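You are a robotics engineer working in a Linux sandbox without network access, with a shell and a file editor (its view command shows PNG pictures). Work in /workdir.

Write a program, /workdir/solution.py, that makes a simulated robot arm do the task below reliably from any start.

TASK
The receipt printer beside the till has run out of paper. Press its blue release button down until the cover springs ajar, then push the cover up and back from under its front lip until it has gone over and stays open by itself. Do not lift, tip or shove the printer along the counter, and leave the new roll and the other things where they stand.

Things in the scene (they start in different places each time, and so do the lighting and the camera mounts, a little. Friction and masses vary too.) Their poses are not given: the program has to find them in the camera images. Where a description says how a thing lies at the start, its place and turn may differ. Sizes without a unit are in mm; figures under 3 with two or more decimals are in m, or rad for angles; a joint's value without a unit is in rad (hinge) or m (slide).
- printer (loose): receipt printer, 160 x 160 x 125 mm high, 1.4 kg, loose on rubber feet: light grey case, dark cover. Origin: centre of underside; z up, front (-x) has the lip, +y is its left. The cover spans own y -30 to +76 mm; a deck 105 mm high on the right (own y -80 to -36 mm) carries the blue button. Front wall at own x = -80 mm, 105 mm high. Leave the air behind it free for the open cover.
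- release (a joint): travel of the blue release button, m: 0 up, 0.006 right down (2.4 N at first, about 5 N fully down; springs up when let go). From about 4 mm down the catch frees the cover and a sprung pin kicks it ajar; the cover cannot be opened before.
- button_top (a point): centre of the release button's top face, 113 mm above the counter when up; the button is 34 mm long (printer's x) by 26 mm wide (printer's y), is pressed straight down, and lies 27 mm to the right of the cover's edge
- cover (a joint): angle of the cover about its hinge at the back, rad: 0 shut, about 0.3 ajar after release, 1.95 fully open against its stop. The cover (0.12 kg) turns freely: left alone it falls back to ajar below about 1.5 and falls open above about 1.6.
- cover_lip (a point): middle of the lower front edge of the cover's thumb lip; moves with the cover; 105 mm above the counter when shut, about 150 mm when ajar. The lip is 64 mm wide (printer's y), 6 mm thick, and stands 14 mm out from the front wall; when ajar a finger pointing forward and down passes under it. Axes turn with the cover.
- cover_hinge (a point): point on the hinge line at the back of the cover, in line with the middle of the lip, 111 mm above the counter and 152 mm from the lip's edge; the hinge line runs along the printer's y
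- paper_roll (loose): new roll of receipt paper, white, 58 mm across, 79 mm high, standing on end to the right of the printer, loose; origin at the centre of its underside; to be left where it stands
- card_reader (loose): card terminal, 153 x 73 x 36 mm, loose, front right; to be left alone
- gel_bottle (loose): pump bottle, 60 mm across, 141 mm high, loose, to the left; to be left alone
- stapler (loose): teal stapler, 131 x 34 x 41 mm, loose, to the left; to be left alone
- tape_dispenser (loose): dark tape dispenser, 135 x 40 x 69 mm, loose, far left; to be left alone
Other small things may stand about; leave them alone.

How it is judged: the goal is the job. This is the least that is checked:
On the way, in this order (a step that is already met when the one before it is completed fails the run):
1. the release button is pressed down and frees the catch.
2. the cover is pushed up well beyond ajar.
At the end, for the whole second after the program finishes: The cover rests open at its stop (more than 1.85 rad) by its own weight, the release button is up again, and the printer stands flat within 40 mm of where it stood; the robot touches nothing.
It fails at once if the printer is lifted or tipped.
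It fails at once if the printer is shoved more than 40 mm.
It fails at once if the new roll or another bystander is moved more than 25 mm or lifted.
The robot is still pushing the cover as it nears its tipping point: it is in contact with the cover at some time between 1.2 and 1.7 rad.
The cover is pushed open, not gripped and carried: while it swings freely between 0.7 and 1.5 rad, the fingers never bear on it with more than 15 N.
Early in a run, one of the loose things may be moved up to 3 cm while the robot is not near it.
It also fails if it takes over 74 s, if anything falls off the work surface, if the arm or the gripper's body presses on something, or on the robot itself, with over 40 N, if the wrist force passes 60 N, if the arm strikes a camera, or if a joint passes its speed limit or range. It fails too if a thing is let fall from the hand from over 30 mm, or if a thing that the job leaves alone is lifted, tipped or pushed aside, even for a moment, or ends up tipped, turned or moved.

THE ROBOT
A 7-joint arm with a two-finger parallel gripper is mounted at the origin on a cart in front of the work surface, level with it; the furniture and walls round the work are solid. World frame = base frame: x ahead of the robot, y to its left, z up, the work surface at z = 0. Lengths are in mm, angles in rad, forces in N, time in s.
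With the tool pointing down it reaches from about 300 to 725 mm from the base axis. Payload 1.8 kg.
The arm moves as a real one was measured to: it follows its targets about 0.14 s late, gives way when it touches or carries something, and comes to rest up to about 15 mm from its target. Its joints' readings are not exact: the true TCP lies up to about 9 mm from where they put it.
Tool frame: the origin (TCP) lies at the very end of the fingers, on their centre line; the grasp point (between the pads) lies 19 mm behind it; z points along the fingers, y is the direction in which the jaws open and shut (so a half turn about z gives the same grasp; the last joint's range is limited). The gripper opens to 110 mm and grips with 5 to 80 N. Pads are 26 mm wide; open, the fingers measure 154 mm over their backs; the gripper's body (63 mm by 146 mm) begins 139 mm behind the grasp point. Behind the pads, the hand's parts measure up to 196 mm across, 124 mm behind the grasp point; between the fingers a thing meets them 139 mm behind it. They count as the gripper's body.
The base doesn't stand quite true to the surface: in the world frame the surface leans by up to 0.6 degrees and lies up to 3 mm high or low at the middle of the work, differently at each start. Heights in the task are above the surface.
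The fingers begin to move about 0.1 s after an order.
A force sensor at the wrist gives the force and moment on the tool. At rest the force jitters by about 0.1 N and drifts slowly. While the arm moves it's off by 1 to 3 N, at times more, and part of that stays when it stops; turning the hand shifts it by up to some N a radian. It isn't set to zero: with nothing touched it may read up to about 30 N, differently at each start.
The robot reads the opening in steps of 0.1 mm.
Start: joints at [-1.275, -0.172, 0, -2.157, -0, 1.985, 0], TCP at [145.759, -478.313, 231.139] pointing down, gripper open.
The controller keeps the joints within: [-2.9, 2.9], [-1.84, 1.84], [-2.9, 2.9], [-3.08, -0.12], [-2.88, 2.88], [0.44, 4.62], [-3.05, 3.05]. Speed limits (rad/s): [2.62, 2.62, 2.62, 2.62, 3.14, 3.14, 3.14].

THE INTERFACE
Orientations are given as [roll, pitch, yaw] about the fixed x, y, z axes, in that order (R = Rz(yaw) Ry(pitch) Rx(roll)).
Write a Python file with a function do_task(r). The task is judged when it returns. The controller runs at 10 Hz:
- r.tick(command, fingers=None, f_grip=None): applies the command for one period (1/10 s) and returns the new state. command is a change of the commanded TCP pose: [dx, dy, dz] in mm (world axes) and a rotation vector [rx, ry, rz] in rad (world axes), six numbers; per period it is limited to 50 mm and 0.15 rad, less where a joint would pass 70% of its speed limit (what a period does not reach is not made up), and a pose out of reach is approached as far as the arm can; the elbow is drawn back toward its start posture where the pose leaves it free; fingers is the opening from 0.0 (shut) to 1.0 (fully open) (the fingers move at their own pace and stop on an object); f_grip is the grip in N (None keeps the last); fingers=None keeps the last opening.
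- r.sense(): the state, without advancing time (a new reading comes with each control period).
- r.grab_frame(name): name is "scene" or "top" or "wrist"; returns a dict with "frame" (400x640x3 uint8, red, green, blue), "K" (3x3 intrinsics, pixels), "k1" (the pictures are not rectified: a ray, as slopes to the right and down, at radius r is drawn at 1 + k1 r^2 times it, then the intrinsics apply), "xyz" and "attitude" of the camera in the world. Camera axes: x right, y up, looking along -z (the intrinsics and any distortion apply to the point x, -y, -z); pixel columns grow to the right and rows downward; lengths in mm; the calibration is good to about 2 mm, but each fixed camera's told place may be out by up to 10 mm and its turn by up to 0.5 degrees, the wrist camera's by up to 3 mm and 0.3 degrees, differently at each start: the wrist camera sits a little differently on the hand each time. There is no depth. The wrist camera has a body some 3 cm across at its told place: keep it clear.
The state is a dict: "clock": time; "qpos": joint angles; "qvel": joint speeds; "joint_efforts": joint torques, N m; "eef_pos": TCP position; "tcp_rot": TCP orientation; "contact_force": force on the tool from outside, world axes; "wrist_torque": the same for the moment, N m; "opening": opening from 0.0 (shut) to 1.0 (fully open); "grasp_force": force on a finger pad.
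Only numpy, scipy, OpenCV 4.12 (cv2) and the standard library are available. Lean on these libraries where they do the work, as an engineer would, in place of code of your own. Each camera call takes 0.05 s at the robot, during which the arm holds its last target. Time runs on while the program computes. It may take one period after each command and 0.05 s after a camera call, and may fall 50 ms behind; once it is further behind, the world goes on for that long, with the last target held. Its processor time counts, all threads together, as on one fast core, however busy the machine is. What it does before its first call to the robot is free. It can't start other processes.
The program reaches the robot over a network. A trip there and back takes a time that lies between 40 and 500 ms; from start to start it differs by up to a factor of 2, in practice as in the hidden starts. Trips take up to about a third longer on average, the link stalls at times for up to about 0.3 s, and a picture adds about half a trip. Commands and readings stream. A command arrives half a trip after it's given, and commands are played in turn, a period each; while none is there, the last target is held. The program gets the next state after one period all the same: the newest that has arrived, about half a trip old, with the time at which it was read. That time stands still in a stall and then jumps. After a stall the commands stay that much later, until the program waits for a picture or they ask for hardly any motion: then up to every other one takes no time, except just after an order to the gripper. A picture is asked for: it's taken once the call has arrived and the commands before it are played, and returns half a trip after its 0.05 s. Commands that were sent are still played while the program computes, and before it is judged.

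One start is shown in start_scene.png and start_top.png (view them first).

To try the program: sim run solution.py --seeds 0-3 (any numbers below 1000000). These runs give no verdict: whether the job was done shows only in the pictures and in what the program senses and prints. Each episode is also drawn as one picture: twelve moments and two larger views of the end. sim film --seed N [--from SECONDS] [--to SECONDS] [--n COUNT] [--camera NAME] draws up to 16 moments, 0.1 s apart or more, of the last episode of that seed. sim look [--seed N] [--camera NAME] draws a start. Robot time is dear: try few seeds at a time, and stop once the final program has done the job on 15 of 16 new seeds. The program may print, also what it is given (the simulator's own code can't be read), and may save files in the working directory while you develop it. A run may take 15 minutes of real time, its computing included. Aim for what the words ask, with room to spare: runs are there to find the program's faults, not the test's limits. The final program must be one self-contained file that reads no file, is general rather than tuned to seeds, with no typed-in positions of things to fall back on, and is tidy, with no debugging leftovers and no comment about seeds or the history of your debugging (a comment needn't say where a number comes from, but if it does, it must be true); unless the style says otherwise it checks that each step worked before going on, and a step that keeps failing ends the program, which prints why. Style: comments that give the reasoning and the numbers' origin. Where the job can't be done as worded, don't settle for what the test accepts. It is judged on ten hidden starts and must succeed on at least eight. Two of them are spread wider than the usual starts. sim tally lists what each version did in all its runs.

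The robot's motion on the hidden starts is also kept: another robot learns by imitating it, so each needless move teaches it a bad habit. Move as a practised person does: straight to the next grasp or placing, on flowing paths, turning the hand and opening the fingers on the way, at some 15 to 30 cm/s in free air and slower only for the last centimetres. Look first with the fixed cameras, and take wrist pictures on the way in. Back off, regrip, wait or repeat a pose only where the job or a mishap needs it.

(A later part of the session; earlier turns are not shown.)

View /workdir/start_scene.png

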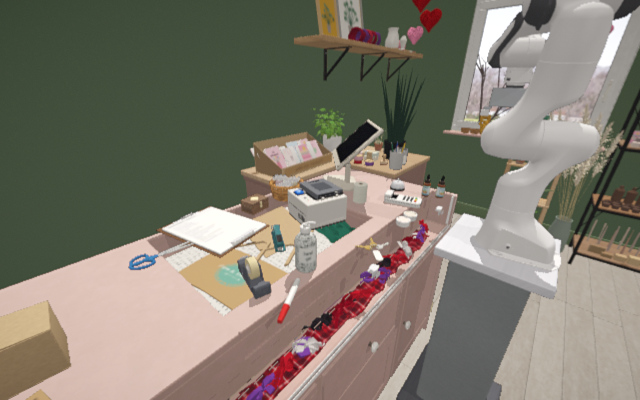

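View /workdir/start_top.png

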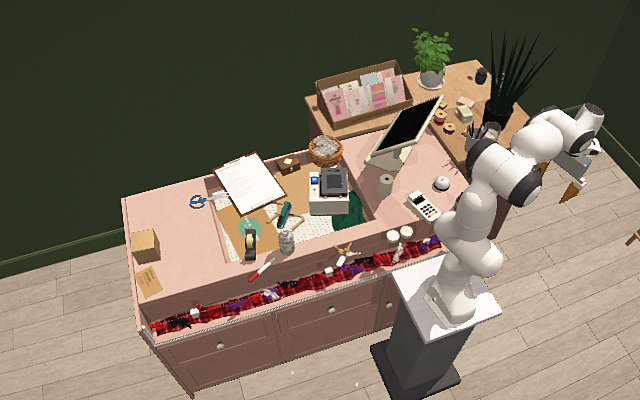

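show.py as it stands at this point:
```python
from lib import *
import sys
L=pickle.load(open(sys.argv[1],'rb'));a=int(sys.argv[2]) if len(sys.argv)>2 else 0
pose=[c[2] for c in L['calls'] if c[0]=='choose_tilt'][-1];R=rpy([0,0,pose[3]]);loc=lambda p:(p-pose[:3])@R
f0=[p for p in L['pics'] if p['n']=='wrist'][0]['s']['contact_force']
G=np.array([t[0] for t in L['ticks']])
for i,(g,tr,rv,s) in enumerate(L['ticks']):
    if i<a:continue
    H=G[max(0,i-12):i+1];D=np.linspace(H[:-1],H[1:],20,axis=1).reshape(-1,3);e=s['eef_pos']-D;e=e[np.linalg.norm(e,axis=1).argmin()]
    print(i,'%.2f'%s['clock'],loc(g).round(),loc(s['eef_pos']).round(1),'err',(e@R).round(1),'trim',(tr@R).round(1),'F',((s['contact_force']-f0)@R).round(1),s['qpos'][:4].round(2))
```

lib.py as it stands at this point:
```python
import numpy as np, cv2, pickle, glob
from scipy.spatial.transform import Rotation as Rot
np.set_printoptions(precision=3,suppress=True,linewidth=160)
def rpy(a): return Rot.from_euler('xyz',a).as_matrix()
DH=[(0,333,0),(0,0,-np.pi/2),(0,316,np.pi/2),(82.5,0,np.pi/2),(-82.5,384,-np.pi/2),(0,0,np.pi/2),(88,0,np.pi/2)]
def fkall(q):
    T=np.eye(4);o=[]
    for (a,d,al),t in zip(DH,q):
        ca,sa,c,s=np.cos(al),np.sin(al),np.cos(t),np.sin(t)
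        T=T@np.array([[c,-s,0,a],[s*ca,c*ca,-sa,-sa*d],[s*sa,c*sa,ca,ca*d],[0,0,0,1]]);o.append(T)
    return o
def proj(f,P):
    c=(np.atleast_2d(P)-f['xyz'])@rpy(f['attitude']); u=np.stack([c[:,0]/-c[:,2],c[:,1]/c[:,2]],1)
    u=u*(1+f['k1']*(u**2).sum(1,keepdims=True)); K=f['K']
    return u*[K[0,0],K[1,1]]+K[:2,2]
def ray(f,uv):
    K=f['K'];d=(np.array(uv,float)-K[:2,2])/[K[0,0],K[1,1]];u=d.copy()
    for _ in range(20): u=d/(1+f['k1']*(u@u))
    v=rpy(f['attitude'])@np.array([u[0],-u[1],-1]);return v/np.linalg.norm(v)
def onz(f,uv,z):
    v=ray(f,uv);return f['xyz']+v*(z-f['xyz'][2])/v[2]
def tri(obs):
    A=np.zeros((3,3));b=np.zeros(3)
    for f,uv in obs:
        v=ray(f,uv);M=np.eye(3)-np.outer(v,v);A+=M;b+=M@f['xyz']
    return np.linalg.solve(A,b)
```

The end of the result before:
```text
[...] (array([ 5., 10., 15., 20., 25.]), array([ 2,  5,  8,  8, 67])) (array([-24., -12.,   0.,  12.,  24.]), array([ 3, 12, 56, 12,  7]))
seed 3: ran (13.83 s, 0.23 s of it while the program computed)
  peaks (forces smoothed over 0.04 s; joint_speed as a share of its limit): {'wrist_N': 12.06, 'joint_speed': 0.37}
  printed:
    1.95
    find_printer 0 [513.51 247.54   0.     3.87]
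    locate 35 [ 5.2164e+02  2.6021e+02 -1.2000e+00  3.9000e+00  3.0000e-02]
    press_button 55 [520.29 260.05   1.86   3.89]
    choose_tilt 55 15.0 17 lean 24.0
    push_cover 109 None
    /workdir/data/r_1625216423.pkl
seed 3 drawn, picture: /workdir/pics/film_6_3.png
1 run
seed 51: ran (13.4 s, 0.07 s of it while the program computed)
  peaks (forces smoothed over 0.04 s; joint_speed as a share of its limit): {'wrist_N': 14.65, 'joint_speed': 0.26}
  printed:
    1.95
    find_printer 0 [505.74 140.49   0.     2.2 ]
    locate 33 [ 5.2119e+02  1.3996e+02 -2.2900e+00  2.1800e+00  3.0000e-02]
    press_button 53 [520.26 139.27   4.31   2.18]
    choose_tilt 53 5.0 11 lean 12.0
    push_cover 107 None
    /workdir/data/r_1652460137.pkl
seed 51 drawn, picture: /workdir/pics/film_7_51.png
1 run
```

```bash
cd /workdir; python3 show.py data/r_1625216423.pkl 34; python3 show.py data/r_1652460137.pkl 32; python3 -c "
from lib import *
o=[]
for f in ('r_1625216423','r_1652460137'):
    L=pickle.load(open('data/%s.pkl'%f,'rb'));o.append(np.hstack([p['frame'][...,::-1] for p in L['pics'] if p['n']=='wrist']))
    print([c[3] for c in L['calls'] if c[0]=='measure'])
cv2.imwrite('z.png',np.vstack(o))"
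```

View /workdir/z.png

View /workdir/pics/film_7_51.png

```text
34 3.83 [ 25. -53. 236.] [ 72.3 -38.5 236.8] err [ 2.5 -6.2  1. ] trim [-0.  -0.8  1.3] F [-0.4  0.3  0.7] [ 0.   -0.2   0.46 -2.15]
35 4.31 [ 22. -53. 235.] [ 25.2 -55.8 231.9] err [ 2.4 -2.9 -3.1] trim [-0.  -0.8  1.3] F [1.1 0.5 0.8] [ 0.08 -0.05  0.46 -2.01]
36 4.44 [ 15. -54. 230.] [ 25.4 -54.8 232.6] err [ 2.1 -1.9 -2.8] trim [-0.2  0.1  2.4] F [1.5 0.1 1. ] [ 0.08 -0.05  0.45 -2.01]
37 4.56 [  5. -55. 221.] [ 25.3 -54.4 232.9] err [ 1.9 -1.6 -2.5] trim [-0.4  0.5  3.2] F [1.3 0.  0.8] [ 0.08 -0.05  0.45 -2.01]
38 4.66 [ -8. -57. 208.] [ 25.  -54.3 232.9] err [ 1.8 -1.5 -2.4] trim [-0.6  0.6  3.6] F [1.6 0.1 1.3] [ 0.09 -0.05  0.44 -2.01]
39 4.72 [-19. -58. 192.] [ 24.  -54.4 232.5] err [ 1.7 -1.5 -2.2] trim [-0.6  0.7  3.9] F [ 1.5 -0.1  1. ] [ 0.1  -0.05  0.44 -2.01]
40 4.84 [-26. -59. 174.] [ 19.4 -55.1 229.4] err [ 1.8 -1.5 -2. ] trim [-1.   0.7  3.7] F [ 1.9 -0.4  0.4] [ 0.12 -0.03  0.43 -1.99]
41 4.95 [-28. -59. 159.] [  9.4 -55.9 221.9] err [ 1.4 -1.2 -2.1] trim [-1.4  0.9  3.8] F [ 2.4 -1.1  1.7] [ 0.14  0.01  0.42 -1.97]
42 5.05 [-29. -59. 146.] [ -2.3 -57.4 209.2] err [ 2.7 -1.  -2.3] trim [-1.4  0.9  3.8] F [1.5 0.8 1.3] [ 0.16  0.05  0.41 -1.96]
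43 5.16 [-29. -59. 137.] [-13.6 -59.1 189.8] err [ 4.9 -1.1 -3.1] trim [-1.4  0.9  3.8] F [0.5 1.3 1.5] [ 0.18  0.1   0.39 -1.95]
44 5.26 [-29. -59. 129.] [-20.5 -60.3 169.9] err [ 5.7 -1.3 -1.1] trim [-1.4  0.9  3.8] F [0.7 2.2 0.8] [ 0.2   0.14  0.38 -1.95]
45 5.35 [-29. -59. 123.] [-24.2 -60.8 154.1] err [ 4.1 -1.5 -0. ] trim [-1.4  0.9  3.8] F [-0.1  0.7  0.7] [ 0.22  0.18  0.36 -1.95]
46 5.44 [-29. -59. 119.] [-26.8 -60.7 142.3] err [ 2.  -1.4  0.1] trim [-1.4  0.9  3.8] F [1.  0.4 1. ] [ 0.23  0.2   0.35 -1.95]
47 5.53 [-29. -59. 115.] [-28.5 -60.5 135.1] err [ 0.3 -1.2  0. ] trim [-1.4  0.9  3.8] F [1.  0.1 0.1] [ 0.24  0.21  0.34 -1.95]
48 5.63 [-29. -59. 112.] [-29.8 -60.3 128.9] err [-1.  -0.9  0.1] trim [-1.4  1.   3.8] F [1.  0.4 0.9] [ 0.26  0.22  0.32 -1.95]
49 5.74 [-29. -59. 108.] [-30.2 -60.1 124.6] err [-1.4 -0.8  0.1] trim [-1.3  1.1  3.8] F [ 0.9 -0.2  1.4] [ 0.27  0.23  0.31 -1.95]
50 5.84 [-29. -59. 105.] [-30.1 -60.  121.4] err [-1.3 -0.6  0.1] trim [-1.   1.2  3.7] F [1.7 0.2 0.9] [ 0.28  0.23  0.3  -1.96]
51 5.95 [-29. -59. 102.] [-29.9 -59.7 118.2] err [-1.1 -0.4 -0.1] trim [-0.7  1.3  3.6] F [1.  0.2 1.2] [ 0.3   0.23  0.29 -1.96]
52 6.06 [-29. -59.  98.] [-29.7 -59.3 114.9] err [-0.9  0.1  0.1] trim [-0.6  1.3  3.5] F [1.9 0.1 1.5] [ 0.31  0.23  0.27 -1.97]
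53 6.15 [-29. -59.  95.] [-29.7 -59.1 112.5] err [-1.   0.3 -0. ] trim [-0.6  1.3  3.5] F [ 2.  -0.7  3.4] [ 0.32  0.24  0.26 -1.97]
54 6.24 [-29. -59.  91.] [-29.8 -59.1 111.4] err [-1.   0.3 -0.1] trim [-0.6  1.3  3.5] F [ 2.1 -0.9  4.7] [ 0.32  0.24  0.26 -1.97]
55 6.78 [-29. -59.  94.] [-29.9 -59.1 106.9] err [-1.1  0.3  0.1] trim [-0.6  1.3  3.5] F [ 4.  -1.4 12.8] [ 0.36  0.24  0.22 -1.98]
56 6.89 [-29. -59. 103.] [-29.9 -59.1 106.9] err [-1.1  0.3 -0.1] trim [-0.4  1.2  3.4] F [ 3.9 -1.4 12.7] [ 0.36  0.24  0.22 -1.98]
57 6.99 [-31. -58. 118.] [-30.  -59.  107.1] err [-0.4 -0.2 -0.2] trim [-0.3  1.1  3.4] F [ 3.8 -1.6 10.9] [ 0.36  0.24  0.22 -1.98]
58 7.07 [-35. -55. 137.] [-30.1 -58.9 107.4] err [-0.5 -0.2  0.1] trim [-0.3  1.1  3.4] F [ 4.  -1.7  8.1] [ 0.36  0.24  0.22 -1.98]
59 7.18 [-42. -49. 155.] [-30.1 -58.9 107.8] err [-0.4 -0.2 -0.2] trim [-0.3  1.1  3.4] F [ 2.8 -2.   4.6] [ 0.37  0.24  0.21 -1.98]
60 7.28 [-52. -41. 170.] [-30.4 -58.2 112. ] err [-0.4  0.1  0.1] trim [-0.3  1.1  3.4] F [ 2.5 -1.1  2.1] [ 0.38  0.23  0.21 -1.97]
61 7.32 [-61. -34. 179.] [-30.9 -57.5 115. ] err [-0.5  0.6 -0. ] trim [-0.3  1.1  3.4] F [ 2.2 -0.8 -0.2] [ 0.38  0.23  0.2  -1.96]
62 7.47 [-69. -28. 185.] [-37.4 -48.9 137.4] err [-1.5  4.9 -2.4] trim [-0.3  1.1  3.4] F [-0.4  0.5  0.4] [ 0.38  0.23  0.19 -1.91]
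63 7.58 [-77. -21. 188.] [-42.3 -42.1 158.9] err [ 2.6  4.6 -0.6] trim [-0.3  1.1  3.4] F [1.5 1.1 0.4] [ 0.39  0.23  0.18 -1.85]
64 7.67 [-84. -15. 190.] [-46.6 -35.3 176.6] err [7.4 4.2 4.4] trim [-0.3  1.1  3.4] F [3.2 1.4 2.2] [ 0.41  0.24  0.17 -1.78]
65 7.76 [-92.  -9. 191.] [-51.7 -30.3 188.3] err [9.5 3.5 9. ] trim [-0.3  1.1  3.4] F [2.5 0.3 2.4] [ 0.43  0.26  0.16 -1.72]
66 7.88 [-100.   -2.  191.] [-60.9 -24.8 196.3] err [ 7.9  2.9 11.8] trim [-0.3  1.1  3.4] F [2.  0.5 3.3] [ 0.47  0.31  0.14 -1.63]
67 7.97 [-108.    5.  188.] [-68.2 -20.5 196.8] err [6.3 2.5 9.6] trim [-0.3  1.1  3.4] F [ 1.7 -1.   1.4] [ 0.5   0.36  0.13 -1.55]
68 8.06 [-116.   13.  182.] [-74.8 -15.9 195.4] err [4.5 3.2 6.4] trim [-0.3  1.1  3.4] F [1.1 0.6 1.1] [ 0.53  0.41  0.12 -1.49]
69 8.18 [-122.   20.  172.] [-84.1  -8.  192.5] err [3.6 4.1 1.8] trim [-0.5  1.   3.2] F [1.6 0.8 0.8] [ 0.57  0.48  0.1  -1.39]
70 8.28 [-122.   23.  160.] [-92.6   0.3 189.6] err [ 4.   4.7 -1.2] trim [-0.7  0.8  3.1] F [ 1.4 -0.7  2.2] [ 0.6   0.56  0.07 -1.29]
71 8.38 [-120.   23.  152.] [-100.8    8.   185.2] err [ 5.1  4.3 -3.4] trim [-0.9  0.7  3.2] F [2.2 0.2 3.6] [ 0.63  0.63  0.05 -1.19]
72 8.45 [-118.   23.  144.] [-106.4   12.3  180. ] err [ 6.   2.5 -4.6] trim [-0.9  0.6  3.2] F [0.8 0.8 2.2] [ 0.65  0.67  0.04 -1.13]
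73 8.53 [-117.   23.  137.] [-112.9   16.1  170.1] err [ 6.9 -1.5 -5.2] trim [-0.9  0.6  3.2] F [0.8 0.9 1.5] [ 0.67  0.73  0.02 -1.08]
74 8.68 [-115.   23.  130.] [-117.1   18.8  148.9] err [ 2.4 -4.2  0.7] trim [-0.9  0.6  3.2] F [0.5 0.5 0.8] [ 0.69  0.78 -0.01 -1.04]
75 8.78 [-113.   23.  124.] [-117.1   20.2  140.3] err [ 0.2 -2.8  0.1] trim [-1.3  1.2  3.2] F [ 1.1 -0.5 -0.2] [ 0.69  0.8  -0.02 -1.04]
76 8.89 [-111.   23.  117.] [-118.5   22.3  135. ] err [-2.3 -0.7 -0.8] trim [-1.3  1.6  3.3] F [0.9 0.5 0.5] [ 0.7   0.8  -0.03 -1.04]
77 8.98 [-110.   23.  112.] [-119.2   24.   131.5] err [-3.9  1.  -1. ] trim [-0.8  1.5  3.5] F [0.6 1.5 1.2] [ 0.7   0.8  -0.03 -1.05]
78 9.09 [-106.   23.  110.] [-119.3   25.8  126. ] err [-5.3  2.8 -1.6] trim [-0.1  1.2  3.8] F [0.6 0.3 1.2] [ 0.7   0.8  -0.04 -1.07]
79 9.16 [-101.   23.  112.] [-118.9   26.6  122. ] err [-6.   3.6 -1.5] trim [0.7 0.5 4.3] F [0.8 0.5 1.4] [ 0.7   0.8  -0.04 -1.08]
80 9.28 [-98.  23. 115.] [-117.9   27.9  114.4] err [-7.   4.9 -1.9] trim [ 1.6 -0.1  4.3] F [1.9 0.1 0.7] [ 0.71  0.8  -0.05 -1.1 ]
81 9.37 [-97.  23. 119.] [-116.6   28.7  108.9] err [-6.9  5.7 -2.8] trim [ 2.5 -0.9  4.7] F [ 1.2 -0.3  0.5] [ 0.71  0.8  -0.06 -1.12]
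82 9.46 [-96.  23. 123.] [-114.1   29.1  105.8] err [-4.3  6.1 -5.9] trim [ 3.4 -1.7  5.1] F [1.3 0.3 0.4] [ 0.72  0.79 -0.06 -1.14]
83 9.56 [-95.  23. 127.] [-110.2   29.2  106.7] err [-1.9  6.2 -4.4] trim [ 4.  -2.6  6.2] F [1.6 0.9 1.1] [ 0.72  0.78 -0.07 -1.17]
84 9.68 [-94.  23. 130.] [-105.5   28.7  113.1] err [-1.   5.7  2.7] trim [ 4.1 -3.3  6.4] F [1.8 0.6 1.2] [ 0.73  0.75 -0.07 -1.2 ]
85 9.78 [-93.  23. 134.] [-103.1   27.8  119.6] err [-5.9  4.8  1.7] trim [ 3.8 -3.8  5.1] F [ 1.4 -0.2  1.1] [ 0.73  0.73 -0.08 -1.21]
86 9.86 [-92.  23. 137.] [-101.9   27.1  124.2] err [-5.9  4.1  1.8] trim [ 5.4 -4.4  5. ] F [1.5 0.4 1.1] [ 0.74  0.72 -0.08 -1.22]
87 9.96 [-90.  23. 142.] [-100.7   26.1  129.2] err [-6.1  3.1  1.8] trim [ 6.7 -4.8  4.8] F [1.5 0.5 0.7] [ 0.74  0.71 -0.09 -1.23]
88 10.07 [-88.  23. 148.] [-99.6  25.3 133.2] err [-6.1  2.3  1.8] trim [ 7.7 -5.1  4.6] F [0.3 0.  0.8] [ 0.74  0.7  -0.09 -1.24]
89 10.18 [-85.  23. 155.] [-98.3  24.8 135.4] err [-5.5  1.8  1.5] trim [ 8.4 -5.2  4.3] F [ 1.3 -0.1  0.7] [ 0.75  0.69 -0.1  -1.25]
90 10.28 [-81.  23. 163.] [-96.5  24.7 138.3] err [-4.6  1.7  1.4] trim [ 8.7 -5.4  4.1] F [0.1 1.2 0.5] [ 0.75  0.68 -0.1  -1.26]
91 10.36 [-76.  23. 174.] [-95.8  24.7 141.4] err [-4.8  1.7  1.6] trim [ 9.2 -5.6  4.2] F [0.8 0.4 0. ] [ 0.75  0.67 -0.1  -1.27]
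92 10.47 [-67.  23. 186.] [-94.   24.7 146.9] err [-4.9  1.7  1.6] trim [10.  -5.8  4.4] F [ 0.5  0.1 -0.5] [ 0.76  0.66 -0.11 -1.28]
93 10.57 [-56.  23. 199.] [-91.1  24.7 154.4] err [-4.8  1.7  1.8] trim [10.8 -6.1  4.4] F [-0.1  0.2 -0.5] [ 0.76  0.64 -0.11 -1.29]
94 10.68 [-43.  23. 212.] [-86.6  24.6 164.4] err [-4.7  1.6  1.9] trim [11.3 -6.3  4.2] F [ 0.5  0.4 -0.6] [ 0.77  0.61 -0.12 -1.31]
95 10.75 [-28.  23. 222.] [-82.6  24.6 171.8] err [-4.5  1.6  2.5] trim [11.6 -6.3  4. ] F [-1.1  0.3 -0.9] [ 0.77  0.59 -0.12 -1.32]
96 10.87 [-13.  23. 231.] [-72.9  24.1 186.6] err [-4.2  1.1  2.6] trim [11.6 -6.4  4. ] F [ 0.3  0.3 -0.4] [ 0.77  0.55 -0.12 -1.35]
97 10.98 [  4.  23. 238.] [-59.6  22.9 202.4] err [-3.6 -0.1  3. ] trim [11.6 -6.4  4. ] F [0.5 1.4 0.3] [ 0.78  0.49 -0.13 -1.4 ]
98 11.08 [ 21.  23. 243.] [-45.9  21.4 215.1] err [-3.1 -1.6  3.5] trim [11.6 -6.4  4. ] F [-0.2 -0.5 -0.5] [ 0.78  0.44 -0.13 -1.45]
99 11.18 [ 39.  23. 246.] [-32.   20.  225.1] err [-2.9 -3.   3.4] trim [11.6 -6.4  4. ] F [-0.1 -0.2  0.3] [ 0.79  0.39 -0.13 -1.5 ]
100 11.28 [ 54.  23. 246.] [-14.   18.4 234.5] err [-1.3 -4.6  3.4] trim [11.6 -6.4  4. ] F [ 1.  -0.1  0.5] [ 0.79  0.33 -0.13 -1.56]
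101 11.34 [ 63.  23. 245.] [ -3.5  18.  238.6] err [-1.2 -5.   3.2] trim [11.6 -6.4  4. ] F [1.2 0.4 1.5] [ 0.79  0.29 -0.13 -1.6 ]
102 11.47 [ 66.  23. 245.] [ 22.4  17.9 245.6] err [-0.6 -5.1  2.4] trim [11.6 -6.4  4. ] F [ 1.7 -0.9  0.8] [ 0.79  0.22 -0.13 -1.69]
103 11.59 [ 64.  23. 246.] [ 44.1  17.9 248.5] err [-0.3 -5.1  2.8] trim [11.6 -6.4  4. ] F [1.7 0.2 1. ] [ 0.79  0.15 -0.13 -1.76]
104 11.68 [ 59.  23. 250.] [ 56.5  17.6 248.9] err [-2.  -5.4 -1.3] trim [11.6 -6.4  4. ] F [2.3 0.6 1.3] [ 0.79  0.12 -0.13 -1.81]
105 11.78 [ 50.  23. 256.] [ 67.   17.  248.2] err [ 1.8 -6.   2.6] trim [11.6 -6.4  4. ] F [2.7 0.2 0.5] [ 0.79  0.08 -0.13 -1.85]
106 11.88 [ 41.  23. 263.] [ 72.1  16.5 247.5] err [ 6.4 -6.5  2.3] trim [10.6 -4.9  3.3] F [1.4 0.6 0.8] [ 0.79  0.07 -0.13 -1.88]
107 11.97 [ 36.  23. 266.] [ 71.8  16.1 247.7] err [ 6.2 -6.9  2.5] trim [ 8.9 -3.3  2.8] F [ 0.8  0.3 -0. ] [ 0.79  0.06 -0.13 -1.88]
108 12.08 [ 34.  23. 268.] [ 69.1  15.2 249.9] err [ 3.4 -7.8  4.7] trim [ 7.4 -2.2  2.8] F [ 2.  -0.1  0. ] [ 0.79  0.07 -0.13 -1.87]
32 3.56 [ 23. -45. 234.] [  9.4   0.9 234.2] err [6.2 3.3 0.9] trim [0.3 0.4 0.7] F [ 0.5  0.3 -0.5] [-0.37 -0.11  0.64 -2.04]
33 4.08 [ 20. -46. 232.] [ 25.8 -43.6 230. ] err [ 3.4  1.4 -3.7] trim [0.3 0.4 0.7] F [0.1 0.5 0. ] [-0.27  0.04  0.6  -1.91]
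34 4.19 [ 14. -48. 227.] [ 25.1 -43.4 230.3] err [ 2.9  1.2 -3.4] trim [-0.6 -0.2  1.8] F [-0.3  0.5  0.7] [-0.27  0.04  0.6  -1.91]
35 4.28 [  4. -51. 218.] [ 24.1 -43.3 230.4] err [ 2.1  0.9 -3.3] trim [-1.1 -0.6  2.4] F [0.1 0.6 0.6] [-0.26  0.04  0.59 -1.91]
36 4.38 [ -9. -55. 205.] [ 21.2 -42.8 229.9] err [-0.2  0.  -3.8] trim [-1.1 -1.   2.9] F [0.4 0.4 0.7] [-0.25  0.05  0.57 -1.91]
37 4.50 [-19. -58. 189.] [ 13.9 -42.4 227. ] err [-1.   5.5 -1. ] trim [-0.3 -1.4  3.3] F [0.5 1.2 1.5] [-0.23  0.06  0.55 -1.9 ]
38 4.58 [-25. -60. 171.] [  5.6 -43.7 222. ] err [-2.3  6.3 -0.2] trim [ 0.2 -2.4  3.3] F [0.4 1.4 0.6] [-0.22  0.07  0.53 -1.89]
39 4.65 [-27. -61. 155.] [ -2.2 -45.9 215.4] err [-2.6  6.6  0.5] trim [ 0.2 -2.4  3.3] F [1.1 1.1 1.4] [-0.21  0.09  0.51 -1.89]
40 4.78 [-28. -61. 143.] [-16.7 -51.2 195. ] err [-1.7  6.1  0.2] trim [ 0.2 -2.4  3.3] F [-0.2  0.1  0.6] [-0.19  0.14  0.47 -1.89]
41 4.88 [-28. -61. 133.] [-23.5 -55.4 176.4] err [-0.7  4.4 -0.2] trim [ 0.2 -2.4  3.3] F [-0.2  1.2 -0. ] [-0.17  0.18  0.45 -1.89]
42 4.99 [-28. -61. 126.] [-26.4 -59.7 157.4] err [ 0.2  1.3 -0.3] trim [ 0.2 -2.4  3.3] F [-0.6  0.6 -0.9] [-0.15  0.21  0.43 -1.89]
43 5.10 [-28. -61. 120.] [-26.4 -62.8 142.2] err [ 1.2 -1.5 -0.1] trim [ 0.2 -2.4  3.3] F [-0.7 -2.  -0.6] [-0.13  0.24  0.41 -1.89]
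44 5.16 [-28. -61. 115.] [-25.8 -63.8 136. ] err [ 1.9 -2.5 -0.2] trim [ 0.2 -2.4  3.3] F [-0.5  0.3 -0.2] [-0.12  0.25  0.4  -1.89]
45 5.29 [-28. -61. 112.] [-24.6 -64.6 126.4] err [ 3.1 -3.3 -0. ] trim [ 0.2 -2.4  3.3] F [-0.3  0.5  0.4] [-0.1   0.26  0.38 -1.9 ]
46 5.39 [-28. -61. 108.] [-24.4 -64.5 121.9] err [ 3.2 -3.2 -0. ] trim [-0.1 -2.   3.4] F [-0.1  0.6  0.4] [-0.09  0.26  0.36 -1.91]
47 5.48 [-28. -61. 105.] [-24.8 -64.1 118.7] err [ 2.9 -2.8 -0. ] trim [-0.7 -1.4  3.6] F [0.1 1.1 0.4] [-0.08  0.26  0.35 -1.92]
48 5.59 [-28. -61. 101.] [-25.5 -63.7 115.5] err [ 2.2 -2.4 -0.1] trim [-1.3 -0.9  3.2] F [0.  1.4 0.5] [-0.06  0.27  0.33 -1.92]
49 5.68 [-28. -61.  98.] [-26.  -63.6 113.4] err [ 1.6 -2.2 -0. ] trim [-1.5 -0.7  2.8] F [1.2 1.1 3.1] [-0.05  0.27  0.32 -1.92]
50 5.78 [-28. -61.  95.] [-26.  -63.5 112.4] err [ 1.7 -2.2 -0. ] trim [-1.5 -0.7  2.8] F [1.2 1.3 3.1] [-0.04  0.27  0.31 -1.93]
51 5.90 [-28. -61.  91.] [-26.  -63.5 110.8] err [ 1.6 -2.2  0. ] trim [-1.5 -0.7  2.8] F [2.3 1.3 3.8] [-0.03  0.27  0.3  -1.93]
52 5.95 [-28. -61.  88.] [-26.1 -63.5 109.9] err [ 1.5 -2.2 -0. ] trim [-1.5 -0.7  2.8] F [2.4 1.  4.7] [-0.02  0.27  0.3  -1.93]
53 6.39 [-28. -61.  91.] [-26.2 -63.7 107. ] err [ 1.5 -2.4 -0.1] trim [-1.5 -0.7  2.8] F [ 3.2  3.3 14.4] [ 0.01  0.27  0.26 -1.94]
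54 6.51 [-28. -61. 100.] [-26.2 -63.7 107. ] err [ 1.4 -2.4 -0.1] trim [-1.7 -0.2  2.6] F [ 3.2  3.1 14.3] [ 0.01  0.27  0.26 -1.94]
55 6.61 [-29. -60. 114.] [-26.2 -63.7 107.1] err [ 1.4 -2.4  0. ] trim [-1.8  0.1  2.5] F [ 3.6  3.2 13.2] [ 0.02  0.27  0.26 -1.94]
56 6.70 [-32. -57. 133.] [-26.2 -63.8 107.4] err [ 1.4 -2.5 -0. ] trim [-1.8  0.1  2.5] F [3.5 3.1 9.7] [ 0.02  0.27  0.25 -1.94]
57 6.81 [-38. -52. 152.] [-26.4 -63.8 108.1] err [ 1.3 -2.4 -0. ] trim [-1.8  0.1  2.5] F [2.7 1.4 4.7] [ 0.03  0.26  0.24 -1.94]
58 6.88 [-46. -44. 168.] [-26.8 -63.7 110.1] err [ 0.8 -2.4  2. ] trim [-1.8  0.1  2.5] F [2.8 0.1 2.9] [ 0.03  0.26  0.24 -1.94]
59 6.98 [-56. -34. 182.] [-30.9 -62.1 119.4] err [-1.  -2.9  0. ] trim [-1.8  0.1  2.5] F [ 1.1 -0.4 -1.3] [ 0.04  0.25  0.23 -1.93]
60 7.11 [-69. -22. 191.] [-41.3 -55.2 137.4] err [-7.2  0.1 -1.7] trim [-1.8  0.1  2.5] F [-0.6  0.5  0.1] [ 0.04  0.22  0.21 -1.91]
61 7.19 [-83.  -9. 195.] [-49.  -47.9 152.3] err [-8.6  1.6 -4.5] trim [-1.8  0.1  2.5] F [0.1 1.3 1. ] [ 0.04  0.21  0.19 -1.89]
62 7.30 [-96.   3. 194.] [-59.4 -35.1 171.6] err [-5.7  1.9 -6.4] trim [-1.8  0.1  2.5] F [-0.3  0.4  1.1] [ 0.04  0.19  0.17 -1.85]
63 7.39 [-106.   13.  188.] [-69.1 -22.7 185.1] err [-2.   1.7 -4.4] trim [-1.8  0.1  2.5] F [ 0.8 -0.8 -0.4] [ 0.04  0.19  0.15 -1.81]
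64 7.51 [-112.   20.  178.] [-82.1  -5.1 196.9] err [2.3 2.8 1.7] trim [-1.8  0.1  2.5] F [0.8 1.4 1.9] [ 0.03  0.2   0.13 -1.76]
65 7.61 [-114.   23.  166.] [-93.7   7.6 199.6] err [2.3 4.2 5.7] trim [-1.8  0.1  2.5] F [-0.2  1.6  0.9] [ 0.02  0.21  0.11 -1.73]
66 7.71 [-114.   23.  157.] [-104.5   16.6  194.3] err [0.5 4.3 6.1] trim [-1.8  0.1  2.5] F [-0.7  0.7  2.4] [ 0.01  0.24  0.09 -1.71]
67 7.78 [-113.   23.  149.] [-110.6   20.9  186.1] err [-1.4  4.1  3.8] trim [-1.8  0.1  2.5] F [-1.6 -0.7  1.8] [ 0.01  0.26  0.08 -1.7 ]
68 7.92 [-112.   23.  142.] [-114.2   26.6  168.3] err [-0.3  4.1  1.3] trim [-1.8  0.1  2.5] F [-1.   2.2 -1. ] [ 0.01  0.29  0.07 -1.7 ]
69 8.01 [-112.   23.  135.] [-114.4   26.3  157.9] err [-0.6  3.3 -0.1] trim [-1.8  0.1  2.5] F [ 0.2  0.3 -0.6] [ 0.01  0.31  0.07 -1.7 ]
70 8.10 [-111.   23.  128.] [-114.9   24.9  150.3] err [-1.8  1.9 -0.4] trim [-1.8  0.   2.5] F [-0.3  0.8 -0. ] [ 0.01  0.32  0.07 -1.7 ]
71 8.20 [-111.   23.  121.] [-115.4   23.4  144. ] err [-2.9  0.4 -0.4] trim [-1.5 -0.2  2.6] F [-0.4  0.6 -0.3] [ 0.01  0.33  0.07 -1.7 ]
72 8.29 [-110.   23.  115.] [-115.4   22.6  138.8] err [-3.3 -0.4 -0.3] trim [-1.1 -0.2  2.5] F [-0.7  0.7  1.4] [ 0.01  0.34  0.07 -1.71]
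73 8.38 [-109.   23.  109.] [-114.8   22.3  133.4] err [-3.2 -0.7 -0.4] trim [-0.6 -0.1  2.5] F [-0.3  0.9  1.3] [ 0.01  0.34  0.07 -1.72]
74 8.48 [-108.   23.  104.] [-113.7   22.1  127.3] err [-2.6 -0.9 -0.3] trim [-0.2  0.1  2.4] F [-0.6  1.3  0.1] [ 0.01  0.35  0.07 -1.73]
75 8.61 [-104.   23.  106.] [-112.1   22.   119.2] err [-1.8 -1.  -0. ] trim [0.1 0.2 2.3] F [0.9 0.1 1.4] [ 0.01  0.35  0.07 -1.74]
76 8.71 [-103.   23.  110.] [-110.9   22.1  112.9] err [-1.1 -0.9  0.1] trim [0.1 0.4 2.3] F [0.1 0.5 0.4] [ 0.02  0.36  0.07 -1.75]
77 8.81 [-101.   23.  114.] [-109.3   22.7  108. ] err [-0.1 -0.3  0.1] trim [0.2 0.4 2.3] F [-1.1  1.1  0.3] [ 0.02  0.36  0.07 -1.76]
78 8.90 [-100.   23.  118.] [-107.1   23.1  106.2] err [1.2 0.1 0.5] trim [0.  0.4 2.3] F [-0.6  0.9  0.3] [ 0.02  0.36  0.07 -1.76]
79 8.99 [-99.  23. 121.] [-105.7   22.2  106.3] err [-0.4 -0.8  1. ] trim [0.4 0.3 2. ] F [-0.1  1.2  0.3] [ 0.03  0.36  0.07 -1.76]
80 9.11 [-98.  23. 125.] [-104.7   21.1  107.4] err [-1.1 -1.9  0.3] trim [0.5 0.5 1.9] F [-0.   0.1 -0.2] [ 0.03  0.36  0.07 -1.76]
81 9.19 [-97.  23. 129.] [-104.6   20.2  109.2] err [-1.5 -2.8  0.6] trim [0.8 1.  2.1] F [-0.7 -0.1  0.2] [ 0.04  0.35  0.06 -1.76]
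82 9.31 [-96.  23. 132.] [-104.3   19.8  113. ] err [-2.4 -3.2  0.8] trim [1.2 1.6 2.3] F [-0.8  0.8  0.4] [ 0.04  0.35  0.06 -1.76]
83 9.41 [-95.  23. 135.] [-103.6   20.2  116.8] err [-2.8 -2.8  0.7] trim [1.7 2.2 2.6] F [-0.3  0.5  0.4] [ 0.04  0.34  0.06 -1.76]
84 9.51 [-94.  23. 139.] [-102.7   20.8  120.9] err [-3.  -2.2  0.8] trim [2.2 2.5 2.7] F [-0.1  0.8  0.6] [ 0.04  0.33  0.06 -1.76]
85 9.57 [-93.  23. 144.] [-102.2   21.1  123.2] err [-3.1 -1.9  0.8] trim [2.6 2.5 2.7] F [-0.1  0.9  0.4] [ 0.05  0.33  0.06 -1.76]
86 9.71 [-91.  23. 150.] [-100.6   21.9  128.6] err [-3.  -1.1  0.9] trim [3.1 2.5 2.7] F [-0.5  0.8  0. ] [ 0.05  0.32  0.06 -1.76]
87 9.81 [-88.  23. 157.] [-99.9  22.3 132.2] err [-3.3 -0.7  1. ] trim [3.4 2.4 2.7] F [-1.8  0.3  0.3] [ 0.05  0.31  0.05 -1.76]
88 9.91 [-83.  23. 166.] [-99.   22.7 136. ] err [-3.5 -0.3  0.9] trim [3.9 2.4 2.9] F [-0.9  0.4  0.4] [ 0.05  0.3   0.05 -1.76]
89 10.01 [-77.  23. 177.] [-97.3  22.8 140.9] err [-3.2 -0.2  0.9] trim [4.5 2.5 2.9] F [-1.6  0.1  0.2] [ 0.06  0.3   0.05 -1.76]
90 10.12 [-68.  23. 190.] [-94.4  22.8 148.3] err [-2.8 -0.2  1.1] trim [4.9 2.6 2.9] F [-1.4  0.7  0.2] [ 0.06  0.28  0.05 -1.76]
91 10.22 [-56.  23. 203.] [-90.4  22.9 157.2] err [-2.4 -0.1  1. ] trim [5.2 2.6 2.7] F [-2.6  0.4  1.3] [ 0.07  0.27  0.05 -1.75]
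92 10.29 [-43.  23. 215.] [-86.2  22.9 165.1] err [-1.9 -0.1  1.2] trim [5.3 2.6 2.6] F [-1.7 -0.4 -0.3] [ 0.07  0.26  0.05 -1.75]
93 10.39 [-28.  23. 225.] [-78.6  23.  177.2] err [-1.2 -0.   0.8] trim [5.4 2.6 2.6] F [-2.8 -0.8 -0.3] [ 0.09  0.24  0.05 -1.75]
94 10.50 [-13.  23. 233.] [-67.1  23.  191.7] err [-0.2  0.   0.8] trim [5.4 2.6 2.6] F [-1.2  2.   0.9] [ 0.1   0.22  0.05 -1.74]
95 10.59 [  4.  23. 240.] [-54.9  23.  204. ] err [ 0.   0.  -0.1] trim [5.4 2.6 2.6] F [-1.   1.3  1.4] [ 0.11  0.2   0.06 -1.74]
96 10.71 [ 21.  23. 244.] [-36.5  22.4 218.2] err [ 0.3 -0.6 -0.8] trim [5.4 2.6 2.6] F [0.4 0.3 1.6] [ 0.13  0.17  0.07 -1.74]
97 10.81 [ 39.  23. 247.] [-19.8  20.8 228.4] err [ 0.3 -2.2 -1. ] trim [5.4 2.6 2.6] F [-0.9  1.7  1.8] [ 0.15  0.15  0.07 -1.74]
98 10.90 [ 54.  23. 247.] [ -4.3  18.8 236.1] err [ 0.5 -4.2 -0.4] trim [5.4 2.6 2.6] F [-2.1 -0.2  0.1] [ 0.17  0.13  0.08 -1.74]
99 10.98 [ 62.  23. 247.] [ 10.   17.  241.2] err [-0.3 -6.  -0.4] trim [5.4 2.6 2.6] F [-0.6 -0.4 -1. ] [ 0.18  0.12  0.09 -1.74]
100 11.12 [ 65.  23. 247.] [ 33.3  15.2 245.6] err [-0.1 -7.8 -0.5] trim [5.4 2.6 2.6] F [-1.4  1.1  0.4] [ 0.21  0.1   0.1  -1.76]
101 11.20 [ 64.  23. 248.] [ 46.6  15.2 246.5] err [-0.  -7.8 -0.7] trim [5.4 2.6 2.6] F [0.9 0.9 0. ] [ 0.22  0.09  0.11 -1.77]
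102 11.31 [ 59.  23. 253.] [ 59.5  16.7 246.4] err [-0.2 -6.3 -0.7] trim [5.4 2.6 2.6] F [1.7 0.9 0.3] [ 0.24  0.08  0.12 -1.78]
103 11.40 [ 52.  23. 260.] [ 64.7  18.2 246. ] err [ 0.  -4.8 -0.7] trim [5.4 2.6 2.6] F [ 0.4  0.5 -0. ] [ 0.24  0.07  0.12 -1.79]
104 11.50 [ 44.  23. 268.] [ 65.   18.9 246.2] err [ 0.  -4.1 -0.4] trim [5.2 3.8 2.8] F [-0.1  0.6  0.6] [ 0.24  0.07  0.12 -1.79]
105 11.57 [ 39.  23. 273.] [ 63.3  19.2 246.8] err [-0.  -3.8  0. ] trim [5.2 4.7 3.1] F [0.4 1.  0.3] [ 0.24  0.07  0.11 -1.79]
106 11.72 [ 38.  23. 274.] [ 55.8  21.8 251.4] err [-2.3 -1.2 -2.5] trim [5.4 5.2 3.4] F [-0.1  1.8 -0.8] [ 0.24  0.07  0.1  -1.79]
[(array([521.643, 260.214,  -1.202,   3.897]), np.float64(0.03472667604100763)), (array([520.294, 260.052,   1.115,   3.892]), np.float64(0.2310655459393764))]
[(array([521.192, 139.961,  -2.286,   2.181]), np.float64(0.029211987187863168)), (array([520.256, 139.266,  -0.853,   2.176]), np.float64(0.2552877985061456))]
```

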